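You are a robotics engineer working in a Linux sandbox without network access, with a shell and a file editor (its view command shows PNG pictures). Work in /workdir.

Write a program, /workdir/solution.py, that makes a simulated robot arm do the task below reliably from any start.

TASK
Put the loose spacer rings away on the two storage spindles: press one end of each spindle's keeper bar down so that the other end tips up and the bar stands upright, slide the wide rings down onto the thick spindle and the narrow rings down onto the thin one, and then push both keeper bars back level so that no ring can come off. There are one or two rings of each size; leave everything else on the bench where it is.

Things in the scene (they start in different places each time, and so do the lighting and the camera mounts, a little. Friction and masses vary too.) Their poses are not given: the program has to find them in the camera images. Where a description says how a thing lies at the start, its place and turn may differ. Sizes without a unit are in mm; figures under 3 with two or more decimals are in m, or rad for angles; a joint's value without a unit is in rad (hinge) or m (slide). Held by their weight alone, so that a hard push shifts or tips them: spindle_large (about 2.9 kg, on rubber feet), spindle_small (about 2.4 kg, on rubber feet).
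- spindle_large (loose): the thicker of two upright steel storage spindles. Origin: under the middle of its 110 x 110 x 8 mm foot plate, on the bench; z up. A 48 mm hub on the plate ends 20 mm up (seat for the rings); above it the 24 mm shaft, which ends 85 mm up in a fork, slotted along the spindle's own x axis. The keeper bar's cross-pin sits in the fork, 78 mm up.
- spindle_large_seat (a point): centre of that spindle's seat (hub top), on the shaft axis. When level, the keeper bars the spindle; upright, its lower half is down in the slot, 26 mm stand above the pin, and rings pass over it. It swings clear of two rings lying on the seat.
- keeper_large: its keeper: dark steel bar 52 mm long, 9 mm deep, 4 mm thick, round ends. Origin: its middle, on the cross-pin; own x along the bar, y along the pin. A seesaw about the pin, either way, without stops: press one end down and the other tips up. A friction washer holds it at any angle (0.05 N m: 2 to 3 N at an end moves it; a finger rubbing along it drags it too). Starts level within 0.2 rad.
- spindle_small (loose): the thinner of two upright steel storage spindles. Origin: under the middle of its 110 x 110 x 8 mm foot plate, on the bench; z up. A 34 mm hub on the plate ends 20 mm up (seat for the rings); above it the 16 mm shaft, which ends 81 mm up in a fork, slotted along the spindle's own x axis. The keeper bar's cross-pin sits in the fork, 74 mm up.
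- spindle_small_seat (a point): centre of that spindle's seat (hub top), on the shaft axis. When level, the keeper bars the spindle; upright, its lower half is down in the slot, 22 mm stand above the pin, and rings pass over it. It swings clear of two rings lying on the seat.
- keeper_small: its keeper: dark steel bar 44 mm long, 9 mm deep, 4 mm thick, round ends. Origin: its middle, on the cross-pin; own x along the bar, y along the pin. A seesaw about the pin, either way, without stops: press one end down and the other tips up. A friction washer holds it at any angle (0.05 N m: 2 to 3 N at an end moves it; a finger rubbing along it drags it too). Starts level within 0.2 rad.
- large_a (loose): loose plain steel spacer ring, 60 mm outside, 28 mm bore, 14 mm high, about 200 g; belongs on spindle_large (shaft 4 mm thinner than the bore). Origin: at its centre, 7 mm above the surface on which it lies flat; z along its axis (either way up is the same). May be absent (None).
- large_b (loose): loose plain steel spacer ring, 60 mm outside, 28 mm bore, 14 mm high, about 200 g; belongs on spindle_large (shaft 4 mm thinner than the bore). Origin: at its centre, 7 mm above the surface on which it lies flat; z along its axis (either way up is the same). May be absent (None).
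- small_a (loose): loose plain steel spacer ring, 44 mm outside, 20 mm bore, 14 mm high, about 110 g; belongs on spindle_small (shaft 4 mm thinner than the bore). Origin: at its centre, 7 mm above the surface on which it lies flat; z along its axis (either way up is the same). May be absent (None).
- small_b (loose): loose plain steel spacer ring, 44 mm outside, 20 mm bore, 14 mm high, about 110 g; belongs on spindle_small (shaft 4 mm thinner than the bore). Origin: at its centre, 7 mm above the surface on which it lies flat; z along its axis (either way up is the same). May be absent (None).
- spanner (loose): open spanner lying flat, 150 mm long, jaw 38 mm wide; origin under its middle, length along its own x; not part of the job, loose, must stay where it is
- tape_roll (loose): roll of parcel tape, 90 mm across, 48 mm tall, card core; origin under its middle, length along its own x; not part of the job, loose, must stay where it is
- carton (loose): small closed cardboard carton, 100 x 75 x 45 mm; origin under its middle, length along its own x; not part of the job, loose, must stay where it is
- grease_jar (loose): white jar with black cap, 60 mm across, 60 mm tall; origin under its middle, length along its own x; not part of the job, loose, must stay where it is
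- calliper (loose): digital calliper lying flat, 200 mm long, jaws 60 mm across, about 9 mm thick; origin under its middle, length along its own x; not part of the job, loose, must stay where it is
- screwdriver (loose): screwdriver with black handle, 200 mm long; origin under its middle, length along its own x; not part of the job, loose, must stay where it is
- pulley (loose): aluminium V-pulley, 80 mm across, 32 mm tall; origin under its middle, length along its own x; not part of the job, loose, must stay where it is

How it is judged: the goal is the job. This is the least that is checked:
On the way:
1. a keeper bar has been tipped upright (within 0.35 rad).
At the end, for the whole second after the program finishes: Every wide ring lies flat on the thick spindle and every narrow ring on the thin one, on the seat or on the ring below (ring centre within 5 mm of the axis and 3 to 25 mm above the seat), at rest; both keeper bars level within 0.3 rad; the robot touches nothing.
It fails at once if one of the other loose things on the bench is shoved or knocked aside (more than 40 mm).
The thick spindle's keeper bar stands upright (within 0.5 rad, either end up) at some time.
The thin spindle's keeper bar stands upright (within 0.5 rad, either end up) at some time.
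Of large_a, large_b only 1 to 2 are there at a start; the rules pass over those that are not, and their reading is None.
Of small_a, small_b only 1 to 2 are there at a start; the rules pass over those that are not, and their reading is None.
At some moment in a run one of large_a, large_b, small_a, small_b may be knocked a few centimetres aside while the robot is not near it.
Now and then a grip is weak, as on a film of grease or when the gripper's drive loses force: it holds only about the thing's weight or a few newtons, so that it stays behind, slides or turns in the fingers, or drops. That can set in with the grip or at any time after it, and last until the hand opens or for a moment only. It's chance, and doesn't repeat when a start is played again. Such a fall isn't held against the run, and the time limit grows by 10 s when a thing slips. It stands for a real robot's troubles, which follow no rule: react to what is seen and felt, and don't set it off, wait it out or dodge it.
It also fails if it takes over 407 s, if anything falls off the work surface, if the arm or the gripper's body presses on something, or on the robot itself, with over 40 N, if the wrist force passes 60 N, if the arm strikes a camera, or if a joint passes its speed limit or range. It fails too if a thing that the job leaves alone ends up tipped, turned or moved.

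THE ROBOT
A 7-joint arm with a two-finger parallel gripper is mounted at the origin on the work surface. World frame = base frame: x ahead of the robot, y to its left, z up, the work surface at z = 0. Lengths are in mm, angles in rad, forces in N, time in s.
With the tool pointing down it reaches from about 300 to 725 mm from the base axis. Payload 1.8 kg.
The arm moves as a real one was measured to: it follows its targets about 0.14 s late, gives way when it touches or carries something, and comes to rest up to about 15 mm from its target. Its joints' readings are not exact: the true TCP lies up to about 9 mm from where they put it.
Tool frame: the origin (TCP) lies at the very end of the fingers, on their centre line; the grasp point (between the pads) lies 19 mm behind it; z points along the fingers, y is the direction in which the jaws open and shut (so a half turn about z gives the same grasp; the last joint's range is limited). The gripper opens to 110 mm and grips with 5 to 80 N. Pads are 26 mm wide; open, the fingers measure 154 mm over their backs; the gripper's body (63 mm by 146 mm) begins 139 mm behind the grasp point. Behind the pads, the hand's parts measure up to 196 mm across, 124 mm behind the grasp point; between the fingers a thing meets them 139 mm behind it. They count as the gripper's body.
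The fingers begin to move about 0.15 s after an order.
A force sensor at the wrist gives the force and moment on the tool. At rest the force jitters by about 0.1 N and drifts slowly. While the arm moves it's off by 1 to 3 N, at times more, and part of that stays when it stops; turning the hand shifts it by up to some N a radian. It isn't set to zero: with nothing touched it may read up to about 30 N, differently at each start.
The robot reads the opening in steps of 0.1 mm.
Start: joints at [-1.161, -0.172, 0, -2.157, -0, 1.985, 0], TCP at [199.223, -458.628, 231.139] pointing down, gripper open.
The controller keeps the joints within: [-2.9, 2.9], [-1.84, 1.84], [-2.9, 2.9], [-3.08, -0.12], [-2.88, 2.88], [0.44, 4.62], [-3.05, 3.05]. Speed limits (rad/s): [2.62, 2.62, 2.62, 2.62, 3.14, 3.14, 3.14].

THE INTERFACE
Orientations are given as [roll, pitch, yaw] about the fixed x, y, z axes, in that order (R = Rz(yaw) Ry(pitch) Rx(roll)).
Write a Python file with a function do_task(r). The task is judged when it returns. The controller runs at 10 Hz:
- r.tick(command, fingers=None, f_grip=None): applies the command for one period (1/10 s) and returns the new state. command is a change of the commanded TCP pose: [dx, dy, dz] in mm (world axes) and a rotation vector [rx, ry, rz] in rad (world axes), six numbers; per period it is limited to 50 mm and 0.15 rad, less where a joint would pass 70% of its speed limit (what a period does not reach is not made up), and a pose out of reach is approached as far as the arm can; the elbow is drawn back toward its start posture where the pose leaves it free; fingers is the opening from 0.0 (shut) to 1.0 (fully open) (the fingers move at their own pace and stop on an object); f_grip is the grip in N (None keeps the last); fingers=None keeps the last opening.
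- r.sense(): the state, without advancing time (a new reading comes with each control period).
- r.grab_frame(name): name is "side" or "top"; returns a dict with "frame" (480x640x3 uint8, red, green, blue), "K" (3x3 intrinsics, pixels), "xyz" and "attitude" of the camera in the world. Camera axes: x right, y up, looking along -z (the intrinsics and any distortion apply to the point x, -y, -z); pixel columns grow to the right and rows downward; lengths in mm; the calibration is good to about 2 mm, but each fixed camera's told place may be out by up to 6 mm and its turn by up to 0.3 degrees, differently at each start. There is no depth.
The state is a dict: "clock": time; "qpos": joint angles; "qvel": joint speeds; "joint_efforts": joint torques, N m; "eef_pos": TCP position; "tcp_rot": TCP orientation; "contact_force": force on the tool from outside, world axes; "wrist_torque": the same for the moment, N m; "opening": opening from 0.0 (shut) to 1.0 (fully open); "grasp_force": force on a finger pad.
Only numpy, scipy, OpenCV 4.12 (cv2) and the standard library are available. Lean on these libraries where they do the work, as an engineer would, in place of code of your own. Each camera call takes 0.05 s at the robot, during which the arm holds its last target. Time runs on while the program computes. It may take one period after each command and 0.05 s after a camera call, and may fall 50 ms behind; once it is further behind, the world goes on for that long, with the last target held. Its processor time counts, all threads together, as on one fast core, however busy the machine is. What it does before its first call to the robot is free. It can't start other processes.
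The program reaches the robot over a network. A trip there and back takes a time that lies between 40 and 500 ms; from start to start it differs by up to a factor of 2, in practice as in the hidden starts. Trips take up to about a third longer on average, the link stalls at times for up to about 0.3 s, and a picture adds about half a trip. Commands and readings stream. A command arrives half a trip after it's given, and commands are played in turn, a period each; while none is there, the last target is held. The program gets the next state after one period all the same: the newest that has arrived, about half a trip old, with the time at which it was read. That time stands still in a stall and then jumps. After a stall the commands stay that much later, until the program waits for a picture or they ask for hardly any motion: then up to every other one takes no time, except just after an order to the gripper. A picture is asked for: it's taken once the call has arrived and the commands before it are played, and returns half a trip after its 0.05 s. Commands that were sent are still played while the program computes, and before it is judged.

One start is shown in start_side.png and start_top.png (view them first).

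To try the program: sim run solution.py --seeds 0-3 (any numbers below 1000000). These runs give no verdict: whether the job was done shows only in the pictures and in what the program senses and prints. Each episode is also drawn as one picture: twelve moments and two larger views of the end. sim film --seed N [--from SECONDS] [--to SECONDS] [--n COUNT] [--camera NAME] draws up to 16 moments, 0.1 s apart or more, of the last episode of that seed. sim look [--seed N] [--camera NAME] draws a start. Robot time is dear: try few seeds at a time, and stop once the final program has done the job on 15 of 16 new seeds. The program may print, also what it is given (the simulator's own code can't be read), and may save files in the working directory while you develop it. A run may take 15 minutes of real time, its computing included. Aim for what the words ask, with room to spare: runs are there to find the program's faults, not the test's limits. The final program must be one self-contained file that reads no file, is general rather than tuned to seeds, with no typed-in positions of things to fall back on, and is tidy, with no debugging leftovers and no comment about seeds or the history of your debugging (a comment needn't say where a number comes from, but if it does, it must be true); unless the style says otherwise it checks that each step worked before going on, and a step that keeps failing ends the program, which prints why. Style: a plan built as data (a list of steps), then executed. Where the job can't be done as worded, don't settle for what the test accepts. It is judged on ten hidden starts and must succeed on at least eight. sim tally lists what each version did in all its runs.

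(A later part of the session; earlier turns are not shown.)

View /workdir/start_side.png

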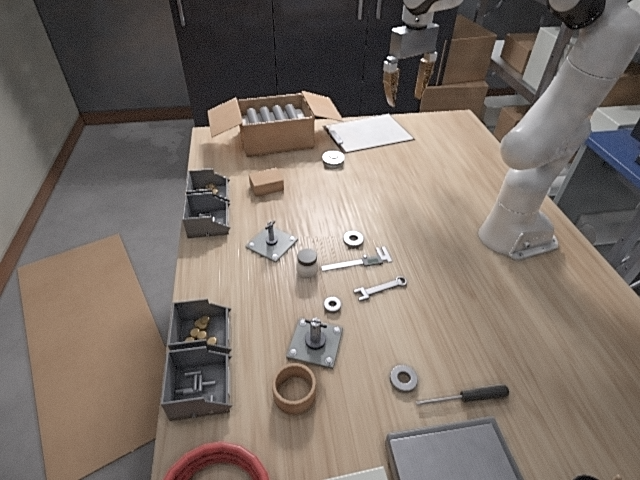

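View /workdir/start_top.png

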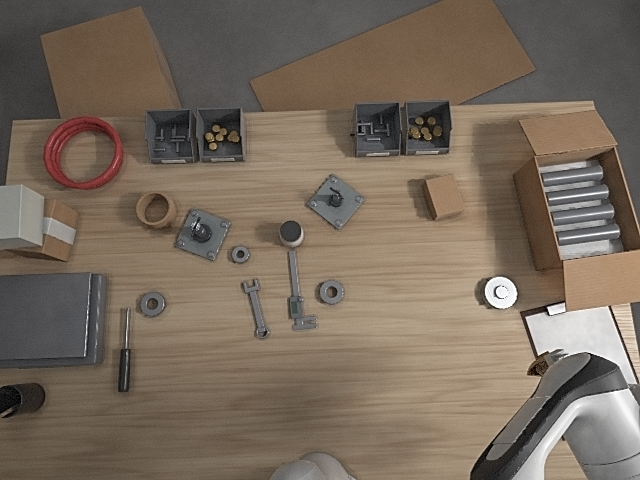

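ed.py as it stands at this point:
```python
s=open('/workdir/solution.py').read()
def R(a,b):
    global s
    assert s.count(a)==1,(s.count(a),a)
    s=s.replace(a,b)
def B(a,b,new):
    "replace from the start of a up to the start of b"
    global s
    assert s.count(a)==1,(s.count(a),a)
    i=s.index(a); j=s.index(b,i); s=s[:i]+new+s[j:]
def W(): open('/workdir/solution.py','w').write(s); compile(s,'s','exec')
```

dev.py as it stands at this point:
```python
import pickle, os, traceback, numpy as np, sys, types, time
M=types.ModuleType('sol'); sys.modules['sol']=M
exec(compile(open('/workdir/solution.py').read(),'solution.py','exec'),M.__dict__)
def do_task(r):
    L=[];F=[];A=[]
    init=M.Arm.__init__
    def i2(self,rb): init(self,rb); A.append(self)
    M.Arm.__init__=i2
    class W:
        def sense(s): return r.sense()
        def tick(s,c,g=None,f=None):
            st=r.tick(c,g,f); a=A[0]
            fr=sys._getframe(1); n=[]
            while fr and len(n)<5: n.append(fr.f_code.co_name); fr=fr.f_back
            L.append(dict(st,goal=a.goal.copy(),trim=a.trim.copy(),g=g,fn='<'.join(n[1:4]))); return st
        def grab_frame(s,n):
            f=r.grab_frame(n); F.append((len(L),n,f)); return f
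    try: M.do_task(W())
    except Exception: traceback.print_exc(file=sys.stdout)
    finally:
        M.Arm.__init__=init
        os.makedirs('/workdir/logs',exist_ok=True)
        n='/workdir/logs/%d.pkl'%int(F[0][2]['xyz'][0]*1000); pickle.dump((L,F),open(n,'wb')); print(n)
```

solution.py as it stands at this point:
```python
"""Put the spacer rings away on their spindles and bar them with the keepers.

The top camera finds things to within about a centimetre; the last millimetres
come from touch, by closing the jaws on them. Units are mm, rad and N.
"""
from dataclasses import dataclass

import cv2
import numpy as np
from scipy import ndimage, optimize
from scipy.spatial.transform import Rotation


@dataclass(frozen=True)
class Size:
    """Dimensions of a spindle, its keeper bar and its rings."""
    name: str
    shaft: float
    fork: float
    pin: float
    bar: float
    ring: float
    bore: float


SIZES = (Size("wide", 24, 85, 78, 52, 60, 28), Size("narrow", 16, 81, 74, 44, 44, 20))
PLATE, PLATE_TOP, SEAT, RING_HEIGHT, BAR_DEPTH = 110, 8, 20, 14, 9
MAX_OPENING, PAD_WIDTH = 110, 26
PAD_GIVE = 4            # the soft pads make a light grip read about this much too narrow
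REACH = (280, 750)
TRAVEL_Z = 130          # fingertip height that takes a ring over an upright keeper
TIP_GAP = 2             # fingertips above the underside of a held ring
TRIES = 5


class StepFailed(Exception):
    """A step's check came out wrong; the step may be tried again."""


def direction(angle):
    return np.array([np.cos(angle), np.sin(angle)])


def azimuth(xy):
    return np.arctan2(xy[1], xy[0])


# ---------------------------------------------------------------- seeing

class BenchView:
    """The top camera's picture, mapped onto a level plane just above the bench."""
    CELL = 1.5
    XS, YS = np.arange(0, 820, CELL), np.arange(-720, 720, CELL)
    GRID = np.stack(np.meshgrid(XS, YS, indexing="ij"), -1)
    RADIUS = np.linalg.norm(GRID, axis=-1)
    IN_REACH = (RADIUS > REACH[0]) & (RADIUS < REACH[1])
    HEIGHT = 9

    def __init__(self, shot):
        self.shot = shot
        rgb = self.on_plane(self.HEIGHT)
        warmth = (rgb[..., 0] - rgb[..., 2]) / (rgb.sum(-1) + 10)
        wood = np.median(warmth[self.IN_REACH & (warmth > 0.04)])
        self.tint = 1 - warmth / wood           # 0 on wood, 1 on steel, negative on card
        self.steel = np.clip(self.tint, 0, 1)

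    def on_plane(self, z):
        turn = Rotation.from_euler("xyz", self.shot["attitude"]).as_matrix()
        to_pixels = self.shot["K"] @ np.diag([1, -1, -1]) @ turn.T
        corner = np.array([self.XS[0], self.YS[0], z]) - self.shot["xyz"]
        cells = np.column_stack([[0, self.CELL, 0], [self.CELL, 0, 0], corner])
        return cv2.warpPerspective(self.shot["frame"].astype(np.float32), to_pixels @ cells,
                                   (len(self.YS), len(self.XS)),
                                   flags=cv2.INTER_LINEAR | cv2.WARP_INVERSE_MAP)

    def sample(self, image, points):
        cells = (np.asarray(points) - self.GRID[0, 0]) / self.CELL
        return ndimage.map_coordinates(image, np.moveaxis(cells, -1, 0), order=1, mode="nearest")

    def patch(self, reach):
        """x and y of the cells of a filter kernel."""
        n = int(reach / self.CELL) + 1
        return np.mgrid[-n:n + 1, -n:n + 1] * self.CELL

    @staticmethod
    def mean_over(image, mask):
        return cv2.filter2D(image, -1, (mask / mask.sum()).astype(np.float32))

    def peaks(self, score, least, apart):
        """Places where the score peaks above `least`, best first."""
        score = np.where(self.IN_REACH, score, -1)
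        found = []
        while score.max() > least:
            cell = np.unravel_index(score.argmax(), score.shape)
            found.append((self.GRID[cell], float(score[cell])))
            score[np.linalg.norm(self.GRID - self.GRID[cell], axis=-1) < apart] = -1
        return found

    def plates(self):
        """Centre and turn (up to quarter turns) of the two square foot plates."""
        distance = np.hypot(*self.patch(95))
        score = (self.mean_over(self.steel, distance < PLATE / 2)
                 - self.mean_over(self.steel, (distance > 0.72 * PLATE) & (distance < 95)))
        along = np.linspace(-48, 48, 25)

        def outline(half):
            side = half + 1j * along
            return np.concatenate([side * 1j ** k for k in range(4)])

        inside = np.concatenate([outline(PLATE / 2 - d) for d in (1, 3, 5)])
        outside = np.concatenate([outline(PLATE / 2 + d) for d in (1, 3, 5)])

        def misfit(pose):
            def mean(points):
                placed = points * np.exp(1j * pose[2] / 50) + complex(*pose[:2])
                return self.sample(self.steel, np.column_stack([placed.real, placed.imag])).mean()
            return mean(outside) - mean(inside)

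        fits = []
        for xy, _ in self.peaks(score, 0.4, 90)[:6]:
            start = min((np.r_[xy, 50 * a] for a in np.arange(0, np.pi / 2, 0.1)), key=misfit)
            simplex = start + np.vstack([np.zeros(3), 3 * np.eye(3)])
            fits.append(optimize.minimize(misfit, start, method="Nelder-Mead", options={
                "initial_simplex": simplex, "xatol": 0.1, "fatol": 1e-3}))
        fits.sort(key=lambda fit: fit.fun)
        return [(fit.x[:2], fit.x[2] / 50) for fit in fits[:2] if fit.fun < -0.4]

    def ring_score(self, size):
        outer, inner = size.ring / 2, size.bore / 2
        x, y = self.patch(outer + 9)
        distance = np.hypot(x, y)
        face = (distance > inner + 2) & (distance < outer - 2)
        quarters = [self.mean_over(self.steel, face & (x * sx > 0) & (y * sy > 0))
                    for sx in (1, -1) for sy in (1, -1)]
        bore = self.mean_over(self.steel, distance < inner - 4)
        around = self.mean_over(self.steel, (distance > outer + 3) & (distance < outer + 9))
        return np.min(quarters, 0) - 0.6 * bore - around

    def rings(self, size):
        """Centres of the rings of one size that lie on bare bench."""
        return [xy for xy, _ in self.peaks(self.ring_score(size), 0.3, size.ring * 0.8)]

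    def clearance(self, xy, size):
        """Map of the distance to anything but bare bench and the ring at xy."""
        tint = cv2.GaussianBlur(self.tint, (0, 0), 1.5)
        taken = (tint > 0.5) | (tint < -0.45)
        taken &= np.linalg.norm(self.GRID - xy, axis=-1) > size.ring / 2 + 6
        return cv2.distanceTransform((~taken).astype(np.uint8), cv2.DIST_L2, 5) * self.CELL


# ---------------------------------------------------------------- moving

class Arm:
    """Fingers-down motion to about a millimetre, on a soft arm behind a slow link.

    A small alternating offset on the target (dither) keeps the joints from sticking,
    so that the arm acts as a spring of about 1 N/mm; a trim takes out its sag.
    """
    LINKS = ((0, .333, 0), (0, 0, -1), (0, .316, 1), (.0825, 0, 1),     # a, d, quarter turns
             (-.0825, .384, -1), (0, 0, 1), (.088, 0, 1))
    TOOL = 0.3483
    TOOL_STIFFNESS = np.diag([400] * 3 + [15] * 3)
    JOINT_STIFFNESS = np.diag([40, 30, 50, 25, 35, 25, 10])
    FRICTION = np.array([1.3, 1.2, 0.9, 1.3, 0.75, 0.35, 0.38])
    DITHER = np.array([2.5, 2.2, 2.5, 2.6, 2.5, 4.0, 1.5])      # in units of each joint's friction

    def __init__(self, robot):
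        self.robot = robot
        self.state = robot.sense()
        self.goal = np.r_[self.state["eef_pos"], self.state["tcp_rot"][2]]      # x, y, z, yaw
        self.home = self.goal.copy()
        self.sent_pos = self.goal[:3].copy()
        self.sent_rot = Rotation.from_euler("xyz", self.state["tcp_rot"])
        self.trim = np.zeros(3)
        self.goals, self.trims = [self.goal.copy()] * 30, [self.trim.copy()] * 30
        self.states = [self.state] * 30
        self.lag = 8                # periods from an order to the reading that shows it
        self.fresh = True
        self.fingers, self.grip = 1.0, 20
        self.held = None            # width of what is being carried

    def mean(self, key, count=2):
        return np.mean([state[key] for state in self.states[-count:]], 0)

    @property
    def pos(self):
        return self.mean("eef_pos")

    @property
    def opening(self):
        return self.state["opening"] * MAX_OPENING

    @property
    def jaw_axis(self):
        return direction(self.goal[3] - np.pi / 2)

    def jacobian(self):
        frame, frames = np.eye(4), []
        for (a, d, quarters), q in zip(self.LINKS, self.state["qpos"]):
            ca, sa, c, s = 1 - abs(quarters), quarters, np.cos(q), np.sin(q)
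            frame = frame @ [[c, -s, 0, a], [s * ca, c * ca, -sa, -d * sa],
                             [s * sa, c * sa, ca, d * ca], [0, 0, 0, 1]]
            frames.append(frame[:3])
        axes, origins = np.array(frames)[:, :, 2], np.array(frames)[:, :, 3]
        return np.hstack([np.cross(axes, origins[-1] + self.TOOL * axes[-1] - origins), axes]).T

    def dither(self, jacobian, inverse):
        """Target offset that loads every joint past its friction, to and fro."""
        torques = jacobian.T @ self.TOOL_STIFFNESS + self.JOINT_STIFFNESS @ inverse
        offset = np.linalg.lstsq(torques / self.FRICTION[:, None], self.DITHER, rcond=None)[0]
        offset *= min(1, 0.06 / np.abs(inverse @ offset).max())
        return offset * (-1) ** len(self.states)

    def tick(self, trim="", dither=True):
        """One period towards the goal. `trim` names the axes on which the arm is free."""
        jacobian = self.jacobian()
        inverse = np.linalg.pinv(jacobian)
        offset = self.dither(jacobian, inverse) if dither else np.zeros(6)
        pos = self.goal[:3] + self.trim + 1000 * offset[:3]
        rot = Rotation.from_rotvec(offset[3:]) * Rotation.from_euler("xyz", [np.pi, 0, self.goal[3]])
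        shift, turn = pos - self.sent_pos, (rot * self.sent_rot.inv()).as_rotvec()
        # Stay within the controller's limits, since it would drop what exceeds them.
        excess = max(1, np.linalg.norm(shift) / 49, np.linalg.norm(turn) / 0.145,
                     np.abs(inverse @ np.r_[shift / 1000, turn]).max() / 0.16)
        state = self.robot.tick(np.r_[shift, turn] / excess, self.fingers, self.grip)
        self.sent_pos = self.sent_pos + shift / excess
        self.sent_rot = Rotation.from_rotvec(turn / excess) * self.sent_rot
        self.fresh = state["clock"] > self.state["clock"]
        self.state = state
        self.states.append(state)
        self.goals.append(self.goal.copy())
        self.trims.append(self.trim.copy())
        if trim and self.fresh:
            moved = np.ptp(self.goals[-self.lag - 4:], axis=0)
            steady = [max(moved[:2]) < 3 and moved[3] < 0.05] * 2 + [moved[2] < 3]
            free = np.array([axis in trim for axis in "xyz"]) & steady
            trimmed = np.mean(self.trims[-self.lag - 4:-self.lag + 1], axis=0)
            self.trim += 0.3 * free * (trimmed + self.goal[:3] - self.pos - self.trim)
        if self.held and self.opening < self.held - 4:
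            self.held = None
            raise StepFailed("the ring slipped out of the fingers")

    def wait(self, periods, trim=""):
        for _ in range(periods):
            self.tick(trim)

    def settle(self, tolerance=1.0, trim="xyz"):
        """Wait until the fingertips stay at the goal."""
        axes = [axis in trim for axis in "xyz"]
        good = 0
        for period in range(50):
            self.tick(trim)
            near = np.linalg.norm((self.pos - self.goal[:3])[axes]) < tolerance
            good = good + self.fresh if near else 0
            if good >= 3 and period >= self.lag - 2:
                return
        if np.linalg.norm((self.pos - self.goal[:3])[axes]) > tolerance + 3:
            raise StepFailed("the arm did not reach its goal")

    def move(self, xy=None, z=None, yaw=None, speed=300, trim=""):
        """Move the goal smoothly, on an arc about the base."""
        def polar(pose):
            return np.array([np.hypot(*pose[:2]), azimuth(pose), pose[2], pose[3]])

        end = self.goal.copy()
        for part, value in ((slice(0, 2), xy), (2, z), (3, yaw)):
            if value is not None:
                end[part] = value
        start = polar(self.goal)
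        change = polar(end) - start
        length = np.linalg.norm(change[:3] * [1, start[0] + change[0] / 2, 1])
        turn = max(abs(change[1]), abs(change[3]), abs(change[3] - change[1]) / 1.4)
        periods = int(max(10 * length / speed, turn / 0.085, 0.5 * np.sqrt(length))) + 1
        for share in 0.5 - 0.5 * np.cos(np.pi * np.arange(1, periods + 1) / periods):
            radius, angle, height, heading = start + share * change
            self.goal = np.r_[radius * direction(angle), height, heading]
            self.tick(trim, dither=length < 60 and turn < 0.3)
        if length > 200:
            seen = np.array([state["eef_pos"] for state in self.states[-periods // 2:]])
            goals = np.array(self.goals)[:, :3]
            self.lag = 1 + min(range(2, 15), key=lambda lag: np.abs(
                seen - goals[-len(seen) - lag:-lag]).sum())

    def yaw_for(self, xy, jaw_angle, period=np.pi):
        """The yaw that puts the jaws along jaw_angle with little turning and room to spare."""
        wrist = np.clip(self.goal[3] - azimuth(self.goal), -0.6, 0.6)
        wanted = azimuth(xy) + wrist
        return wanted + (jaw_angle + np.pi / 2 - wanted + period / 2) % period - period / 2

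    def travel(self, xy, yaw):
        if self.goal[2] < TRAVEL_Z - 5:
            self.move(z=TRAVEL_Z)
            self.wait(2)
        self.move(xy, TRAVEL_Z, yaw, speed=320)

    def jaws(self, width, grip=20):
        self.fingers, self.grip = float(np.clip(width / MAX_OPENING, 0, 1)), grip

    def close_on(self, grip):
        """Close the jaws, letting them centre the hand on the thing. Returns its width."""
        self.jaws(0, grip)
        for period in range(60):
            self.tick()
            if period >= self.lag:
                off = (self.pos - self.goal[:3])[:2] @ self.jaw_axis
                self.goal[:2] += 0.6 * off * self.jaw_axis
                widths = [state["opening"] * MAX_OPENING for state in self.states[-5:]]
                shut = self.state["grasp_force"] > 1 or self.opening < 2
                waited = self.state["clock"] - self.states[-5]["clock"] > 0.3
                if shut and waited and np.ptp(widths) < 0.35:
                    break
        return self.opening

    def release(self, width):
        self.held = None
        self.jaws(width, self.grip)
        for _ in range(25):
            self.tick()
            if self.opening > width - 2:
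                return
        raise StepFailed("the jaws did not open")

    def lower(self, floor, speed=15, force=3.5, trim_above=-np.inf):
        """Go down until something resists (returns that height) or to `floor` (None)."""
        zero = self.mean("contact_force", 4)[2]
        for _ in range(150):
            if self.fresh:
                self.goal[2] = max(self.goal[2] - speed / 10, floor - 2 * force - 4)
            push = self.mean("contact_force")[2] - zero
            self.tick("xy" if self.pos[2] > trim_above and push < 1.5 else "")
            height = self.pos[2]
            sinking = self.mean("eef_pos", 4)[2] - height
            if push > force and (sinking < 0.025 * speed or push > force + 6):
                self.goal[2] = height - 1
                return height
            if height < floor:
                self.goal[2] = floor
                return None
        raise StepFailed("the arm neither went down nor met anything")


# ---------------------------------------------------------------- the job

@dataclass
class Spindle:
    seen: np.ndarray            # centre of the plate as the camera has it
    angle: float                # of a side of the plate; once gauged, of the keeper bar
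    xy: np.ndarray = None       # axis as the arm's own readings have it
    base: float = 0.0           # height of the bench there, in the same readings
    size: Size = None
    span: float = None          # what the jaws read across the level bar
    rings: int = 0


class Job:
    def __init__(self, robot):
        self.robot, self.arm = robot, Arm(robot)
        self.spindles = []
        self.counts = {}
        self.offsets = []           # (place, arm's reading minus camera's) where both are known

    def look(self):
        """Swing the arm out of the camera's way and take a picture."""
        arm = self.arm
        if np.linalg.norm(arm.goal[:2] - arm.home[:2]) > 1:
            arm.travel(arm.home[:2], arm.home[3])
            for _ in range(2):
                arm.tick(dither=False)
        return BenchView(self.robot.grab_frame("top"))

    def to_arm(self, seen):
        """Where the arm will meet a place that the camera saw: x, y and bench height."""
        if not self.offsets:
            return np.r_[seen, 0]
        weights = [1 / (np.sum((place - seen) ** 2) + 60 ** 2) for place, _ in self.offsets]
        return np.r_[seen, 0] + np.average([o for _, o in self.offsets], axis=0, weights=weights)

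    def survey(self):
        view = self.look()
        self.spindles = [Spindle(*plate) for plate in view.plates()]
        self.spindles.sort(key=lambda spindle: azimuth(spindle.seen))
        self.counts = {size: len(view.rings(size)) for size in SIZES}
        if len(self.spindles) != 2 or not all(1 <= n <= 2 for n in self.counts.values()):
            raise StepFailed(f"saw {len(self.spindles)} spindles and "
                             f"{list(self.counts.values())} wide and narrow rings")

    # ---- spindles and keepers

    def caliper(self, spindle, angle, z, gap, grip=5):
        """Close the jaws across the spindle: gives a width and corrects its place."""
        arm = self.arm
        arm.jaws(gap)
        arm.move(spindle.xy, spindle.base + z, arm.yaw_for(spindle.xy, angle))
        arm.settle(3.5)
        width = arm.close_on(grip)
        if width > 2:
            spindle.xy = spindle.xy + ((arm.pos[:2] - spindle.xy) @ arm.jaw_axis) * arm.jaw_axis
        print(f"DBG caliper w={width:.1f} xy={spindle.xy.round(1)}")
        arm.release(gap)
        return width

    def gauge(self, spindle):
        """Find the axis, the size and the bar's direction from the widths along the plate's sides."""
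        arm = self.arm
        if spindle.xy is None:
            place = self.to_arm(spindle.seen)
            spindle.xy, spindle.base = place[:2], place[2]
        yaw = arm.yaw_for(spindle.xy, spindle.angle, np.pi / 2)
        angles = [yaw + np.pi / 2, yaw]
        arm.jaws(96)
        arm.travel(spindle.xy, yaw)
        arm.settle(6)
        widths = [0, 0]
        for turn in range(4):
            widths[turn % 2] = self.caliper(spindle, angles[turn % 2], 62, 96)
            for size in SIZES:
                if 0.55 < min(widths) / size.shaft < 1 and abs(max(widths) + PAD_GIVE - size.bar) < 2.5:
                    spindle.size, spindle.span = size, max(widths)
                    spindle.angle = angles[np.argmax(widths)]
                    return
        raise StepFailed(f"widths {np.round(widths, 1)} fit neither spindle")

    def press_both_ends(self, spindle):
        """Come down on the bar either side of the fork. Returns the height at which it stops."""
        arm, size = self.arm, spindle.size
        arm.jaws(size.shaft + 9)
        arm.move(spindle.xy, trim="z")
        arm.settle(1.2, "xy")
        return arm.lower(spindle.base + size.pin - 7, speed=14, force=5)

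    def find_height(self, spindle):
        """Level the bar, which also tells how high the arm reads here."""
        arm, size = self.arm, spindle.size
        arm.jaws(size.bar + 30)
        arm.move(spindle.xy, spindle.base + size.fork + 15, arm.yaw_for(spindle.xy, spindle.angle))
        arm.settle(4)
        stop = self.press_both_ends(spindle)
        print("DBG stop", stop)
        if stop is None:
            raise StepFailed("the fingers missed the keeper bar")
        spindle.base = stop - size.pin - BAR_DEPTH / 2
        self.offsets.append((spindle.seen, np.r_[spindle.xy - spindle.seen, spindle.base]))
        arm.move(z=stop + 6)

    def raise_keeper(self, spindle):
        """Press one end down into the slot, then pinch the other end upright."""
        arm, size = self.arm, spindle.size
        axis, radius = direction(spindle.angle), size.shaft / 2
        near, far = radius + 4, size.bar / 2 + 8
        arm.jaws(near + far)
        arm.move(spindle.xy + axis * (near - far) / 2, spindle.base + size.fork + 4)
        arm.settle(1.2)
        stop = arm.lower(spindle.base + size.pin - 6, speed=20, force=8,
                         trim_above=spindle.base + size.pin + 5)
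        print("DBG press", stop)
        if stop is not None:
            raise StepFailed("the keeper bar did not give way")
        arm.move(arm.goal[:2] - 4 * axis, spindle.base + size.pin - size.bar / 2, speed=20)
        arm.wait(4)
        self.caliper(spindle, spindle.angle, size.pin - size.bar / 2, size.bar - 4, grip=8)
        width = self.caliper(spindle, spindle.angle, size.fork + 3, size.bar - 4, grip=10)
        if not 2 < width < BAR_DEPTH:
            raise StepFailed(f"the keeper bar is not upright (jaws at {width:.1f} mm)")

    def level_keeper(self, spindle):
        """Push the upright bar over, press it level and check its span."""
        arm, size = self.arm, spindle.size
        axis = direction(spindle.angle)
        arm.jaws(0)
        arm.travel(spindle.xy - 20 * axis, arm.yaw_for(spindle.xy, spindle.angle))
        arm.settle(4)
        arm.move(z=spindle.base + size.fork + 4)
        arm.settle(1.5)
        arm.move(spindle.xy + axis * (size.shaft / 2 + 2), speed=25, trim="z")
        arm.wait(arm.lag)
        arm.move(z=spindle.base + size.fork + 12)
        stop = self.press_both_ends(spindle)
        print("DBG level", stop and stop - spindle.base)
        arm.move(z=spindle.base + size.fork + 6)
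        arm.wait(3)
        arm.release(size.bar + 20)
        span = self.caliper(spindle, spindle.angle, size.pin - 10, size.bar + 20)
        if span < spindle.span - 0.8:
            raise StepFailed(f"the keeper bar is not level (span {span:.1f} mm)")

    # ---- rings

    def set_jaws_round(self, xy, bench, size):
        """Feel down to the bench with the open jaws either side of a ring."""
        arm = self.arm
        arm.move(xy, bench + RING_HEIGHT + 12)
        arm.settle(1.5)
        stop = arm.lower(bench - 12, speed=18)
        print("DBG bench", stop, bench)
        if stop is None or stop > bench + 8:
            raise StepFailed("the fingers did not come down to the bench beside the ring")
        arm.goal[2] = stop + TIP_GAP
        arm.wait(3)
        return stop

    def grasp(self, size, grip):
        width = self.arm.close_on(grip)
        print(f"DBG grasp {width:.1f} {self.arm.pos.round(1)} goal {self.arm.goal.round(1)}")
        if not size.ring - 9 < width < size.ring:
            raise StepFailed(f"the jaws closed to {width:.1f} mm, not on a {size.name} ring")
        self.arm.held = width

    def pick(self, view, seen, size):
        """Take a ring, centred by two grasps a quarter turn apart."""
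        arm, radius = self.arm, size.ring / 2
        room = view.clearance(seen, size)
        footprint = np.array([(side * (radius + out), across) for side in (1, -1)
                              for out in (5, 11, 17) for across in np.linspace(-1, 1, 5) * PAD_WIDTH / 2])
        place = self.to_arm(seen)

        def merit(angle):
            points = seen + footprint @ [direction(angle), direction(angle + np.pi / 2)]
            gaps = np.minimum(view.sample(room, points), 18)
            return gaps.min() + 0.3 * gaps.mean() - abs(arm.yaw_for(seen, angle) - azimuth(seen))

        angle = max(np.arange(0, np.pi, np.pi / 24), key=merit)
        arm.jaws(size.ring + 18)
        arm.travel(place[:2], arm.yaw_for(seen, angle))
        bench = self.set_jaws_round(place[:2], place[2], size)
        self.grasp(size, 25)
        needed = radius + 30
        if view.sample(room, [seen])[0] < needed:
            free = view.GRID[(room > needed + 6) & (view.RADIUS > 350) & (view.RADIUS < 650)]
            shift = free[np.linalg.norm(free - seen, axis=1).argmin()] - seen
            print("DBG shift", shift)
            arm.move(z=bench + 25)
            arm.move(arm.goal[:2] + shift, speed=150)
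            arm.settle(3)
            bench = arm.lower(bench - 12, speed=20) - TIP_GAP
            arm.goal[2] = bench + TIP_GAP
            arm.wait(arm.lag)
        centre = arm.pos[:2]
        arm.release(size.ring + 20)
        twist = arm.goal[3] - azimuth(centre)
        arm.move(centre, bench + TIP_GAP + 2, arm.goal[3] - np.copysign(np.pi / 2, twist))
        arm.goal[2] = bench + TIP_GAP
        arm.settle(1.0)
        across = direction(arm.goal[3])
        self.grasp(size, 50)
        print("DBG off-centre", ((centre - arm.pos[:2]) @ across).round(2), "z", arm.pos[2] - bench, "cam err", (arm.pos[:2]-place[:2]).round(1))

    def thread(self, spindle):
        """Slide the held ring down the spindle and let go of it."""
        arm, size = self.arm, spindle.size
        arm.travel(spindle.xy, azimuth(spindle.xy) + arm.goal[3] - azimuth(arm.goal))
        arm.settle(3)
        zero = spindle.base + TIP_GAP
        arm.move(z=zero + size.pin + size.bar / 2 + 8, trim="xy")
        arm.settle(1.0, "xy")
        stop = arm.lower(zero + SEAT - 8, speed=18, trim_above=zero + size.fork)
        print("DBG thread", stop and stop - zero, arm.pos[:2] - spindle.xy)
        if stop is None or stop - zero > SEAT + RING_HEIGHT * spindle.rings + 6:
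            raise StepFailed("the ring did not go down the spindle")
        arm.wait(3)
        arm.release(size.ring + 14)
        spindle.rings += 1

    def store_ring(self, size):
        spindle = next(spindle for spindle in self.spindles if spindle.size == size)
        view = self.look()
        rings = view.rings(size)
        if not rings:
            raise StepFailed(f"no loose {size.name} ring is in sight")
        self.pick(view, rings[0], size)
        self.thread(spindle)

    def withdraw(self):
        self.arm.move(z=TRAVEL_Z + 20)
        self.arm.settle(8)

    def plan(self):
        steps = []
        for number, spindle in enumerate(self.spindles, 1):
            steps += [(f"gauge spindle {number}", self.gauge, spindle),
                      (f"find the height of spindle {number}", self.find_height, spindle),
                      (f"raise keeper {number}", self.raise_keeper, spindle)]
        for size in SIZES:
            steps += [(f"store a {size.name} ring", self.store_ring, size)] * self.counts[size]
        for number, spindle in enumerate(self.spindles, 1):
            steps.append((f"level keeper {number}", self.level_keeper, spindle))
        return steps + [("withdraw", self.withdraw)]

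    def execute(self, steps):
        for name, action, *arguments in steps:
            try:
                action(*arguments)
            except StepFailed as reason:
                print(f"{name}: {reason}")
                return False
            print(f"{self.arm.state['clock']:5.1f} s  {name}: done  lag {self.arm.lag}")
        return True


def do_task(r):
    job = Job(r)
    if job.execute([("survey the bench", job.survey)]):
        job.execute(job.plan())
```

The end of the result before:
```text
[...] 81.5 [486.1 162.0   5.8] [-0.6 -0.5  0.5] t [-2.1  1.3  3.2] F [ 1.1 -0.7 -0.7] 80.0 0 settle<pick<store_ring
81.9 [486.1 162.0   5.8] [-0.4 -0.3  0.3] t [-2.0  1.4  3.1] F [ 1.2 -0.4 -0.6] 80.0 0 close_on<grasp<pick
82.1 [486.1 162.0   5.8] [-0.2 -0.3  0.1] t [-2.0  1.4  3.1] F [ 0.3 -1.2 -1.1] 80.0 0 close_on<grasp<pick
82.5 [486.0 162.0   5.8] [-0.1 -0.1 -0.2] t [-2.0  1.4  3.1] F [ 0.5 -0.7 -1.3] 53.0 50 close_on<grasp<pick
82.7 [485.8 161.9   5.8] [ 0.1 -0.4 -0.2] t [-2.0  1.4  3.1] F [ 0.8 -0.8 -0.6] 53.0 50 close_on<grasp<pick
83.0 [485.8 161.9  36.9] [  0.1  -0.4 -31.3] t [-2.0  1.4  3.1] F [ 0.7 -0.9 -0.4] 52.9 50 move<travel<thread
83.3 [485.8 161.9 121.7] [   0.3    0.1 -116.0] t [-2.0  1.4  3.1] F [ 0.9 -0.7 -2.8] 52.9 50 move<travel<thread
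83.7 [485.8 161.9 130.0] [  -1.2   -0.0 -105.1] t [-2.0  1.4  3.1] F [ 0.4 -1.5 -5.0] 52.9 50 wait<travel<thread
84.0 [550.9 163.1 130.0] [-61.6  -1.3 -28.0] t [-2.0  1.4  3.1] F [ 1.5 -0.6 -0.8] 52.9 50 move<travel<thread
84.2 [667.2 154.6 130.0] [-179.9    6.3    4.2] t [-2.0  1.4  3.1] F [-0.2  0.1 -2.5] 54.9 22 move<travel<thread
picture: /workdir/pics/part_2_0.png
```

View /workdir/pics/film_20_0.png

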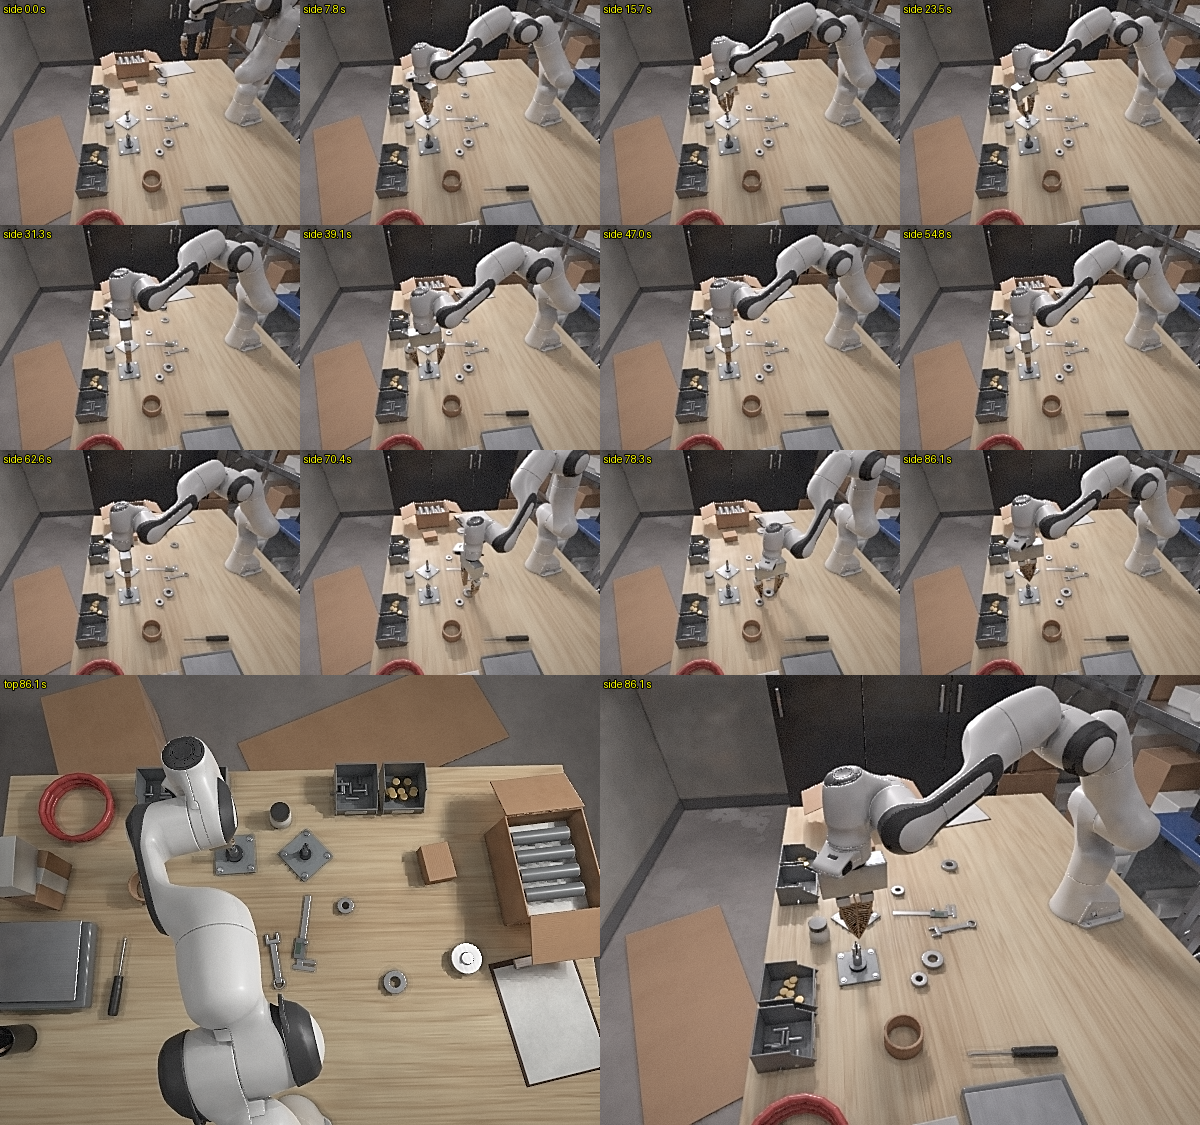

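```bash
cd /workdir; python3 - <<'E'
from ed import *
R("""            moved = np.ptp(self.goals[-self.lag - 4:], axis=0)
            steady = [max(moved[:2]) < 3 and moved[3] < 0.05] * 2 + [moved[2] < 3]
""","""            recent = self.goals[-self.lag - 4:]
            moved, climb = np.ptp(recent, axis=0), np.abs(np.diff(recent, axis=0)[:, 2]).max()
            steady = [max(moved[:2]) < 3 and moved[3] < 0.05 and climb < 8] * 2 + [moved[2] < 3]
""")
R("""        periods = int(max(10 * length / speed, turn / 0.085, 0.5 * np.sqrt(length))) + 1
""","""        gentle = length < 120
        periods = 1 + int(max(10 * length / speed, turn / (0.065 if gentle else 0.085),
                              np.sqrt(length)))
""")
R("dither=length < 60 and turn < 0.3)","dither=gentle)")
R("""        wrist = np.clip(self.goal[3] - azimuth(self.goal), -0.6, 0.6)
        wanted = azimuth(xy) + wrist
""","""        wanted = azimuth(xy) + np.clip(self.twist / 2, -0.6, 0.6)
""")
R("""    def jacobian(self):""","""    @property
    def twist(self):
        \"\"\"The hand's yaw relative to the arm's plane.\"\"\"
        return self.goal[3] - azimuth(self.goal)

    def last_change_of_grip(self):
        \"\"\"Where the fingertips were when the pads last met or left something.\"\"\"
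        touching = np.array([state["grasp_force"] > 2 for state in self.states[-30:]])
        changes = np.flatnonzero(np.diff(touching))
        index = changes[-1] - 30 if len(changes) else -2
        return (self.states[index]["eef_pos"] + self.states[index + 1]["eef_pos"]) / 2

    def jacobian(self):""")
R("    rings: int = 0\n","    rings: int = 0              # known to lie on the seat\n    disturbed: bool = False     # a ring may have hit it or fallen onto it\n")
B("    def raise_keeper(","    def level_keeper",'''    def raise_keeper(self, spindle):
        """Press one end down into the slot, then pinch the other end upright."""
        arm, size = self.arm, spindle.size
        axis, low = direction(spindle.angle), size.pin - size.bar / 2
        near, far = size.shaft / 2 + 4, size.bar / 2 + 8        # the pads, from the axis
        arm.jaws(near + far)
        arm.move(spindle.xy + axis * (near - far) / 2, spindle.base + size.fork + 5)
        arm.settle(1.5)
        pin = spindle.base + size.pin
        if arm.lower(pin - 6, speed=20, force=8, trim_above=pin + 5) is not None:
            raise StepFailed("the keeper bar did not give way")
        arm.move(arm.goal[:2] - 4 * axis, spindle.base + low, speed=20)
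        arm.wait(4)
        self.caliper(spindle, spindle.angle, low, size.bar - 4, grip=8)
        width = self.caliper(spindle, spindle.angle, size.fork + 3, size.bar - 4, grip=10, locate=False)
        if not 2 < width < BAR_DEPTH:
            raise StepFailed(f"the keeper bar is not upright (jaws at {width:.1f} mm)")

''')
R("gap, grip=5):","gap, grip=5, locate=True):")
R("        if width > 2:\n","        if locate and width > 2:\n")
B("    def set_jaws_round","    def grasp(",'''    def feel_for_bench(self, bench, highest):
        """Lower the hand until it stops, then hold it just clear. Returns where it stopped."""
        arm = self.arm
        stop = arm.lower(bench - 12, speed=18)
        print("DBG bench", stop, bench)
        if stop is None or stop > bench + highest:
            raise StepFailed("the fingers did not come down to the bench")
        arm.goal[2] = stop + TIP_GAP
        arm.wait(2)
        return stop

    def put_down(self, xy, bench):
        """Set the held ring on the bench, still in the jaws."""
        arm = self.arm
        arm.move(xy, speed=200)
        arm.move(z=bench + 20, speed=100)
        arm.settle(3)
        self.feel_for_bench(bench + TIP_GAP, RING_HEIGHT)
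        arm.goal[2] = bench + TIP_GAP
        arm.wait(3)

''')
B("    def pick(","    def withdraw",'''    def pick(self, view, seen, size):
        """Take a ring, centred by two grasps a quarter turn apart.

        Returns how far its centre still lies from the hand's, along the pads.
        """
        arm, radius = self.arm, size.ring / 2
        room = view.clearance(seen, size)
        footprint = np.array([(side * (radius + out), across * PAD_WIDTH / 2) for side in (1, -1)
                              for out in (5, 11, 17) for across in np.linspace(-1, 1, 5)])

        def merit(angle):
            points = seen + footprint @ [direction(angle), direction(angle + np.pi / 2)]
            gaps = np.minimum(view.sample(room, points), 18)
            return gaps.min() + 0.3 * gaps.mean() - abs(arm.yaw_for(seen, angle) - azimuth(seen))

        angle = max(np.arange(0, np.pi, np.pi / 24), key=merit)
        *xy, bench = self.to_arm(seen)
        cramped = view.sample(room, [seen])[0] < radius + 28
        free = view.GRID[(room > radius + 36) & (view.RADIUS > 380) & (view.RADIUS < 650)]
        self.free_spot = self.to_arm(free[np.linalg.norm(free - seen, axis=1).argmin()])

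        arm.jaws(size.ring + 18)
        arm.travel(xy, arm.yaw_for(seen, angle))
        arm.move(z=bench + RING_HEIGHT + 14, speed=80)
        arm.settle(2.5)
        stop = self.feel_for_bench(bench, 8)
        self.grasp(size, 25)
        if cramped:
            print("DBG cramped", self.free_spot - np.r_[xy, bench])
            far = np.linalg.norm(self.free_spot[:2] - xy) > 30
            arm.move(z=TRAVEL_Z if far else stop + 20)
            self.put_down(self.free_spot[:2], self.free_spot[2])
            stop = arm.pos[2] - TIP_GAP
        arm.release(size.ring + 22)
        centre = arm.last_change_of_grip()[:2]
        arm.goal[2] = stop + TIP_GAP + 2
        arm.move(centre, yaw=arm.goal[3] - np.copysign(np.pi / 2, arm.twist))
        arm.goal[2] = stop + TIP_GAP
        arm.settle(2.0)
        self.grasp(size, 50)
        off = (centre - arm.last_change_of_grip()[:2]) @ direction(arm.goal[3])
        print("DBG off-centre", off.round(2), "z", (arm.pos[2] - stop).round(1), "cam err", (arm.pos[:2]-xy).round(1))
        return off

    def search(self, stop):
        """Circle with the ring pressed lightly on the shaft. True once it slides on."""
        arm = self.arm
        centre = arm.goal[:2].copy()
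        arm.goal[2] = stop - 6
        for period in range(90):
            arm.goal[:2] = centre + min(1.5 + period / 12, 7) * direction(period * 0.3)
            arm.tick()
            if arm.pos[2] < stop - 3.5:
                arm.goal[:2] = arm.pos[:2]
                return True
        return False

    def thread(self, spindle, off_centre):
        """Slide the held ring down the spindle and let go of it."""
        arm, size = self.arm, spindle.size
        yaw = azimuth(spindle.xy) + arm.twist
        zero = spindle.base + TIP_GAP           # hand height with the ring's underside at the bench
        seated = zero + SEAT + RING_HEIGHT * spindle.rings
        arm.travel(spindle.xy - off_centre * direction(yaw), yaw)
        spindle.disturbed = True
        arm.settle(2.5)
        for _ in range(3):
            stop = arm.lower(seated - 8, speed=18, trim_above=zero + size.fork)
            print("DBG thread", stop and round(stop - zero,1), (arm.pos[:2] - arm.goal[:2]).round(1))
            if stop is None or stop > zero + size.fork + 6:
                break
            if stop < seated + 5:
                arm.goal[2] = stop + 1
                arm.release(size.ring + 14)
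                spindle.rings += 1
                spindle.disturbed = False
                return
            if not self.search(stop):
                break
        raise StepFailed("the ring did not go down the spindle")

    def count_rings(self, spindle):
        """Feel how high the stack on the seat is; centre a ring that hangs above it."""
        arm, size = self.arm, spindle.size
        across = spindle.angle + np.pi / 2
        arm.jaws(size.shaft + 12)
        arm.travel(spindle.xy, arm.yaw_for(spindle.xy, across))
        arm.settle(2)
        stop = arm.lower(spindle.base + SEAT - 8, speed=24)
        if stop is None:
            raise StepFailed("the fingers did not find the seat")
        count = (stop - spindle.base - SEAT) / RING_HEIGHT
        print("DBG count", count)
        arm.move(z=stop + 8)
        if count > 2.4 or abs(count - round(count)) > 0.35:
            arm.release(size.ring + 30)
            for angle in (across, spindle.angle):
                self.caliper(spindle, angle, max(stop - spindle.base - 12, SEAT + 2),
                             size.ring + 30, locate=False)
            raise StepFailed("a ring hangs on the spindle")
        spindle.rings = round(count)

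    def store_ring(self, size, number):
        """See to it that `number` rings lie on the spindle of this size."""
        arm = self.arm
        spindle = next(spindle for spindle in self.spindles if spindle.size == size)
        if spindle.disturbed:
            self.count_rings(spindle)
            self.caliper(spindle, spindle.angle + np.pi / 2, 62, size.bar + 20)
            if spindle.rings < self.counts[size]:
                arm.move(z=TRAVEL_Z, yaw=arm.yaw_for(spindle.xy, spindle.angle))
                self.raise_keeper(spindle)
            spindle.disturbed = False
        if spindle.rings >= number:
            return
        view = self.look()
        rings = view.rings(size)
        if not rings:
            spindle.disturbed = True
            raise StepFailed(f"no loose {size.name} ring is in sight")
        self.thread(spindle, self.pick(view, rings[0], size))

    def check_bench(self):
        """No ring may be left lying; one that the survey missed is stored now."""
        view = self.look()
        for spindle in self.spindles:
            if view.rings(spindle.size):
                self.counts[spindle.size] = spindle.rings + 1
                self.store_ring(spindle.size, spindle.rings + 1)
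                raise StepFailed(f"a {spindle.size.name} ring was still lying on the bench")

    def recover(self):
        """After a failed step: empty the hand and lift it clear."""
        arm = self.arm
        arm.goal[:3] = arm.pos
        if arm.held:
            width = arm.held + 20
            try:
                arm.move(z=TRAVEL_Z, speed=80)
                self.put_down(self.free_spot[:2], self.free_spot[2])
            except StepFailed as reason:
                print(f"putting the ring back: {reason}")
            arm.release(width)
        elif arm.state["grasp_force"] > 2 or arm.fingers == 0:
            arm.release(min(max(arm.opening, 50) + 20, 100))
        arm.move(z=TRAVEL_Z, speed=100)

''')
R("        self.counts = {}\n","        self.counts = {}            # rings of each size\n        self.free_spot = None       # bare bench near the ring in hand\n")
R("""            steps += [(f"store a {size.name} ring", self.store_ring, size)] * self.counts[size]
""","""            steps += [(f"store {size.name} ring {number}", self.store_ring, size, number)
                      for number in range(1, self.counts[size] + 1)]
        steps.append(("check the bench", self.check_bench))
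""")
B("    def execute(","\n\ndef do_task",'''    def execute(self, steps):
        """Run the steps in order, repeating one that fails. True if all of them worked."""
        for name, action, *arguments in steps:
            for attempt in range(TRIES):
                try:
                    if attempt:
                        self.recover()
                    action(*arguments)
                    break
                except StepFailed as reason:
                    print(f"{self.arm.state['clock']:5.1f} s  {name}: {reason}")
            else:
                print(f"stopping: '{name}' failed {TRIES} times")
                return False
            print(f"{self.arm.state['clock']:5.1f} s  {name}: done  lag {self.arm.lag}")
        return True
''')
W()
E
sim run dev.py --seeds 0-1
```

```text
seed 0: ran (323.27 s, 4.12 s of it while the program computed)
  peaks (forces smoothed over 0.04 s; joint_speed as a share of its limit): {'wrist_N': 19.1, 'joint_speed': 0.36}
  printed:
      0.0 s  survey the bench: done  lag 8
    DBG caliper w=10.4 xy=[692.6 -45.9]
    DBG caliper w=40.2 xy=[694.7 -44.1]
     13.0 s  gauge spindle 1: done  lag 5
    DBG stop 83.01823681675157
     18.2 s  find the height of spindle 1: done  lag 5
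    DBG caliper w=12.2 xy=[694.6 -44.3]
    DBG caliper w=6.2 xy=[694.6 -44.3]
     31.6 s  raise keeper 1: done  lag 5
    DBG caliper w=47.7 xy=[701.2 151.4]
    DBG caliper w=16.2 xy=[698.8 151.3]
     45.5 s  gauge spindle 2: done  lag 5
    DBG stop 86.98846181200761
     53.7 s  find the height of spindle 2: done  lag 5
    DBG caliper w=20.4 xy=[698.7 151.7]
    DBG caliper w=6.7 xy=[698.7 151.7]
     67.6 s  raise keeper 2: done  lag 5
    DBG bench 3.844585335518253 4.499146216736388
    DBG grasp 56.7 [486.4 163.8   5.5] goal [4.834e+02 1.630e+02 5.800e+00 3.000e-01]
    DBG grasp 53.0 [485.6 162.7   5.6] goal [485.5 163.2   5.8   1.8]
    DBG off-centre 0.12 z 1.8 cam err [ 2.3 -0.6]
    DBG thread 21.1 [0.6 1.3]
    102.6 s  store wide ring 1: done  lag 8
    DBG bench 2.758820234143382 4.507351110900373
    DBG grasp 55.1 [ 346.  -267.9    4.4] goal [ 344.2 -266.5    4.8   -0.7]
    DBG grasp 53.0 [ 346.1 -267.6    4.4] goal [ 345.7 -268.3    4.8   -2.2]
    DBG off-centre 0.53 z 1.7 cam err [ 1.6 -1.5]
    DBG thread 34.6 [1.7 0.8]
    137.2 s  store wide ring 2: done  lag 7
    DBG bench 4.123589020729061 4.496014949286293
    DBG grasp 41.7 [547.3 222.8   6.5] goal [5.446e+02 2.217e+02 6.100e+00 4.000e-01]
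    DBG grasp 41.0 [545.8 222.7   5.5] goal [546.1 222.2   6.1  -1.2]
    DBG off-centre 0.66 z 1.4 cam err [1.3 0.9]
    160.1 s  store narrow ring 1: the ring slipped out of the fingers
    DBG bench 3.7045617490161495 4.496651413383945
    DBG grasp 38.8 [532.  211.7   5.5] goal [5.299e+02 2.108e+02 5.700e+00 4.000e-01]
    DBG grasp 36.8 [530.7 211.1   5.5] goal [531.  210.7   5.7  -1.2]
    DBG off-centre 0.43 z 1.8 cam err [ 1.1 -0.2]
    DBG thread 20.4 [ 1.8 -0.7]
    196.6 s  store narrow ring 1: done  lag 7
    DBG bench 3.725869781122779 4.511242858426099
    DBG grasp 38.7 [ 551.7 -147.3    5.8] goal [ 5.488e+02 -1.465e+02  5.700e+00 -3.000e-01]
    DBG grasp 36.8 [ 550.3 -146.8    5.6] goal [ 550.3 -147.2    5.7    1.3]
    DBG off-centre -0.45 z 1.8 cam err [ 1.5 -0.6]
    DBG thread 34.3 [2.1 0.2]
    229.9 s  store narrow ring 2: done  lag 5
    234.4 s  check the bench: done  lag 7
    DBG level None
    DBG caliper w=10.9 xy=[694.8 -44. ]
    254.3 s  level keeper 1: the keeper bar is not level (span 10.9 mm)
    DBG level 74.93568972453102
    DBG caliper w=38.2 xy=[694.7 -44.2]
    271.4 s  level keeper 1: the keeper bar is not level (span 38.2 mm)
    DBG level 76.2416876057734
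    DBG caliper w=38.2 xy=[694.6 -44.3]
    288.2 s  level keeper 1: the keeper bar is not level (span 38.2 mm)
    DBG level 76.26030626636128
    DBG caliper w=38.2 xy=[694.6 -44.3]
    304.9 s  level keeper 1: the keeper bar is not level (span 38.2 mm)
    DBG level 76.09844459580754
    DBG caliper w=38.2 xy=[694.5 -44.3]
    321.6 s  level keeper 1: the keeper bar is not level (span 38.2 mm)
    stopping: 'level keeper 1' failed 5 times
    /workdir/logs/308390.pkl
seed 1: ran (281.98 s, 2.93 s of it while the program computed)
  peaks (forces smoothed over 0.04 s; joint_speed as a share of its limit): {'wrist_N': 23.55, 'joint_speed': 0.36}
  printed:
      0.0 s  survey the bench: done  lag 8
    DBG caliper w=47.3 xy=[636.4 -70.4]
    DBG caliper w=16.3 xy=[649.1 -72.5]
     13.6 s  gauge spindle 1: done  lag 5
    DBG stop 86.59075476280435
     20.8 s  find the height of spindle 1: done  lag 5
    DBG caliper w=20.0 xy=[649.1 -72.2]
    DBG caliper w=6.6 xy=[649.1 -72.2]
     32.6 s  raise keeper 1: done  lag 5
    DBG caliper w=10.2 xy=[505. 235.]
    DBG caliper w=40.4 xy=[501.8 236. ]
     45.2 s  gauge spindle 2: done  lag 5
    DBG stop 81.81882014421682
     50.4 s  find the height of spindle 2: done  lag 5
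    DBG caliper w=12.1 xy=[501.8 236. ]
    DBG caliper w=6.4 xy=[501.8 236. ]
     62.1 s  raise keeper 2: done  lag 5
    DBG bench 3.2716694278116347 3.867014682999615
    DBG grasp 56.9 [ 393.9 -236.5    4.4] goal [ 391.8 -235.3    5.3   -0.5]
    DBG grasp 55.4 [ 393.6 -236.3    5.2] goal [ 393.5 -236.6    5.3   -2.1]
    DBG off-centre 0.59 z 1.9 cam err [ 1.6 -1.4]
    DBG thread 21.0 [2.  0.5]
     94.6 s  store wide ring 1: done  lag 6
    DBG bench 4.550676107944515 3.9914132896395618
    DBG grasp 40.5 [ 545.4 -173.6    7. ] goal [ 5.423e+02 -1.728e+02  6.600e+00 -3.000e-01]
    DBG grasp 39.5 [ 544.2 -173.5    6.3] goal [ 544.3 -173.7    6.6   -1.8]
    DBG off-centre 0.63 z 1.8 cam err [ 1.8 -1. ]
    DBG thread 21.2 [2.2 0.2]
    126.0 s  store narrow ring 1: done  lag 5
    DBG bench 4.202127023508296 3.412652397414769
    DBG grasp 40.2 [507.6 154.7   5.8] goal [507.2 153.5   6.2   1.3]
    DBG cramped [ -8.78795781 -33.31965875   0.06835999]
    DBG bench 5.383492490481737 5.481012390161313
    DBG grasp 39.7 [498.2 121.4   4.9] goal [ 4.993e+02  1.212e+02  5.300e+00 -3.000e-01]
    DBG off-centre 1.05 z 1.6 cam err [ -6.4 -32.8]
    DBG thread 34.2 [2.  0.4]
    165.7 s  store narrow ring 2: done  lag 5
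    170.1 s  check the bench: done  lag 6
    DBG level 81.54125985027176
    DBG caliper w=48.4 xy=[649.1 -72.3]
    188.5 s  level keeper 1: done  lag 5
    DBG level 69.75415830975447
    DBG caliper w=11.8 xy=[501.9 235.9]
    206.6 s  level keeper 2: the keeper bar is not level (span 11.8 mm)
    DBG level None
    DBG caliper w=11.8 xy=[501.9 235.9]
    225.1 s  level keeper 2: the keeper bar is not level (span 11.8 mm)
    DBG level None
    DBG caliper w=11.8 xy=[501.9 235.9]
    243.5 s  level keeper 2: the keeper bar is not level (span 11.8 mm)
    DBG level None
    DBG caliper w=11.8 xy=[501.9 235.9]
    262.0 s  level keeper 2: the keeper bar is not level (span 11.8 mm)
    DBG level None
    DBG caliper w=11.8 xy=[501.9 235.9]
    280.3 s  level keeper 2: the keeper bar is not level (span 11.8 mm)
    stopping: 'level keeper 2' failed 5 times
    /workdir/logs/290884.pkl
seed 0 drawn, picture: /workdir/pics/film_22_0.png
seed 1 drawn, picture: /workdir/pics/film_22_1.png
2 run
```

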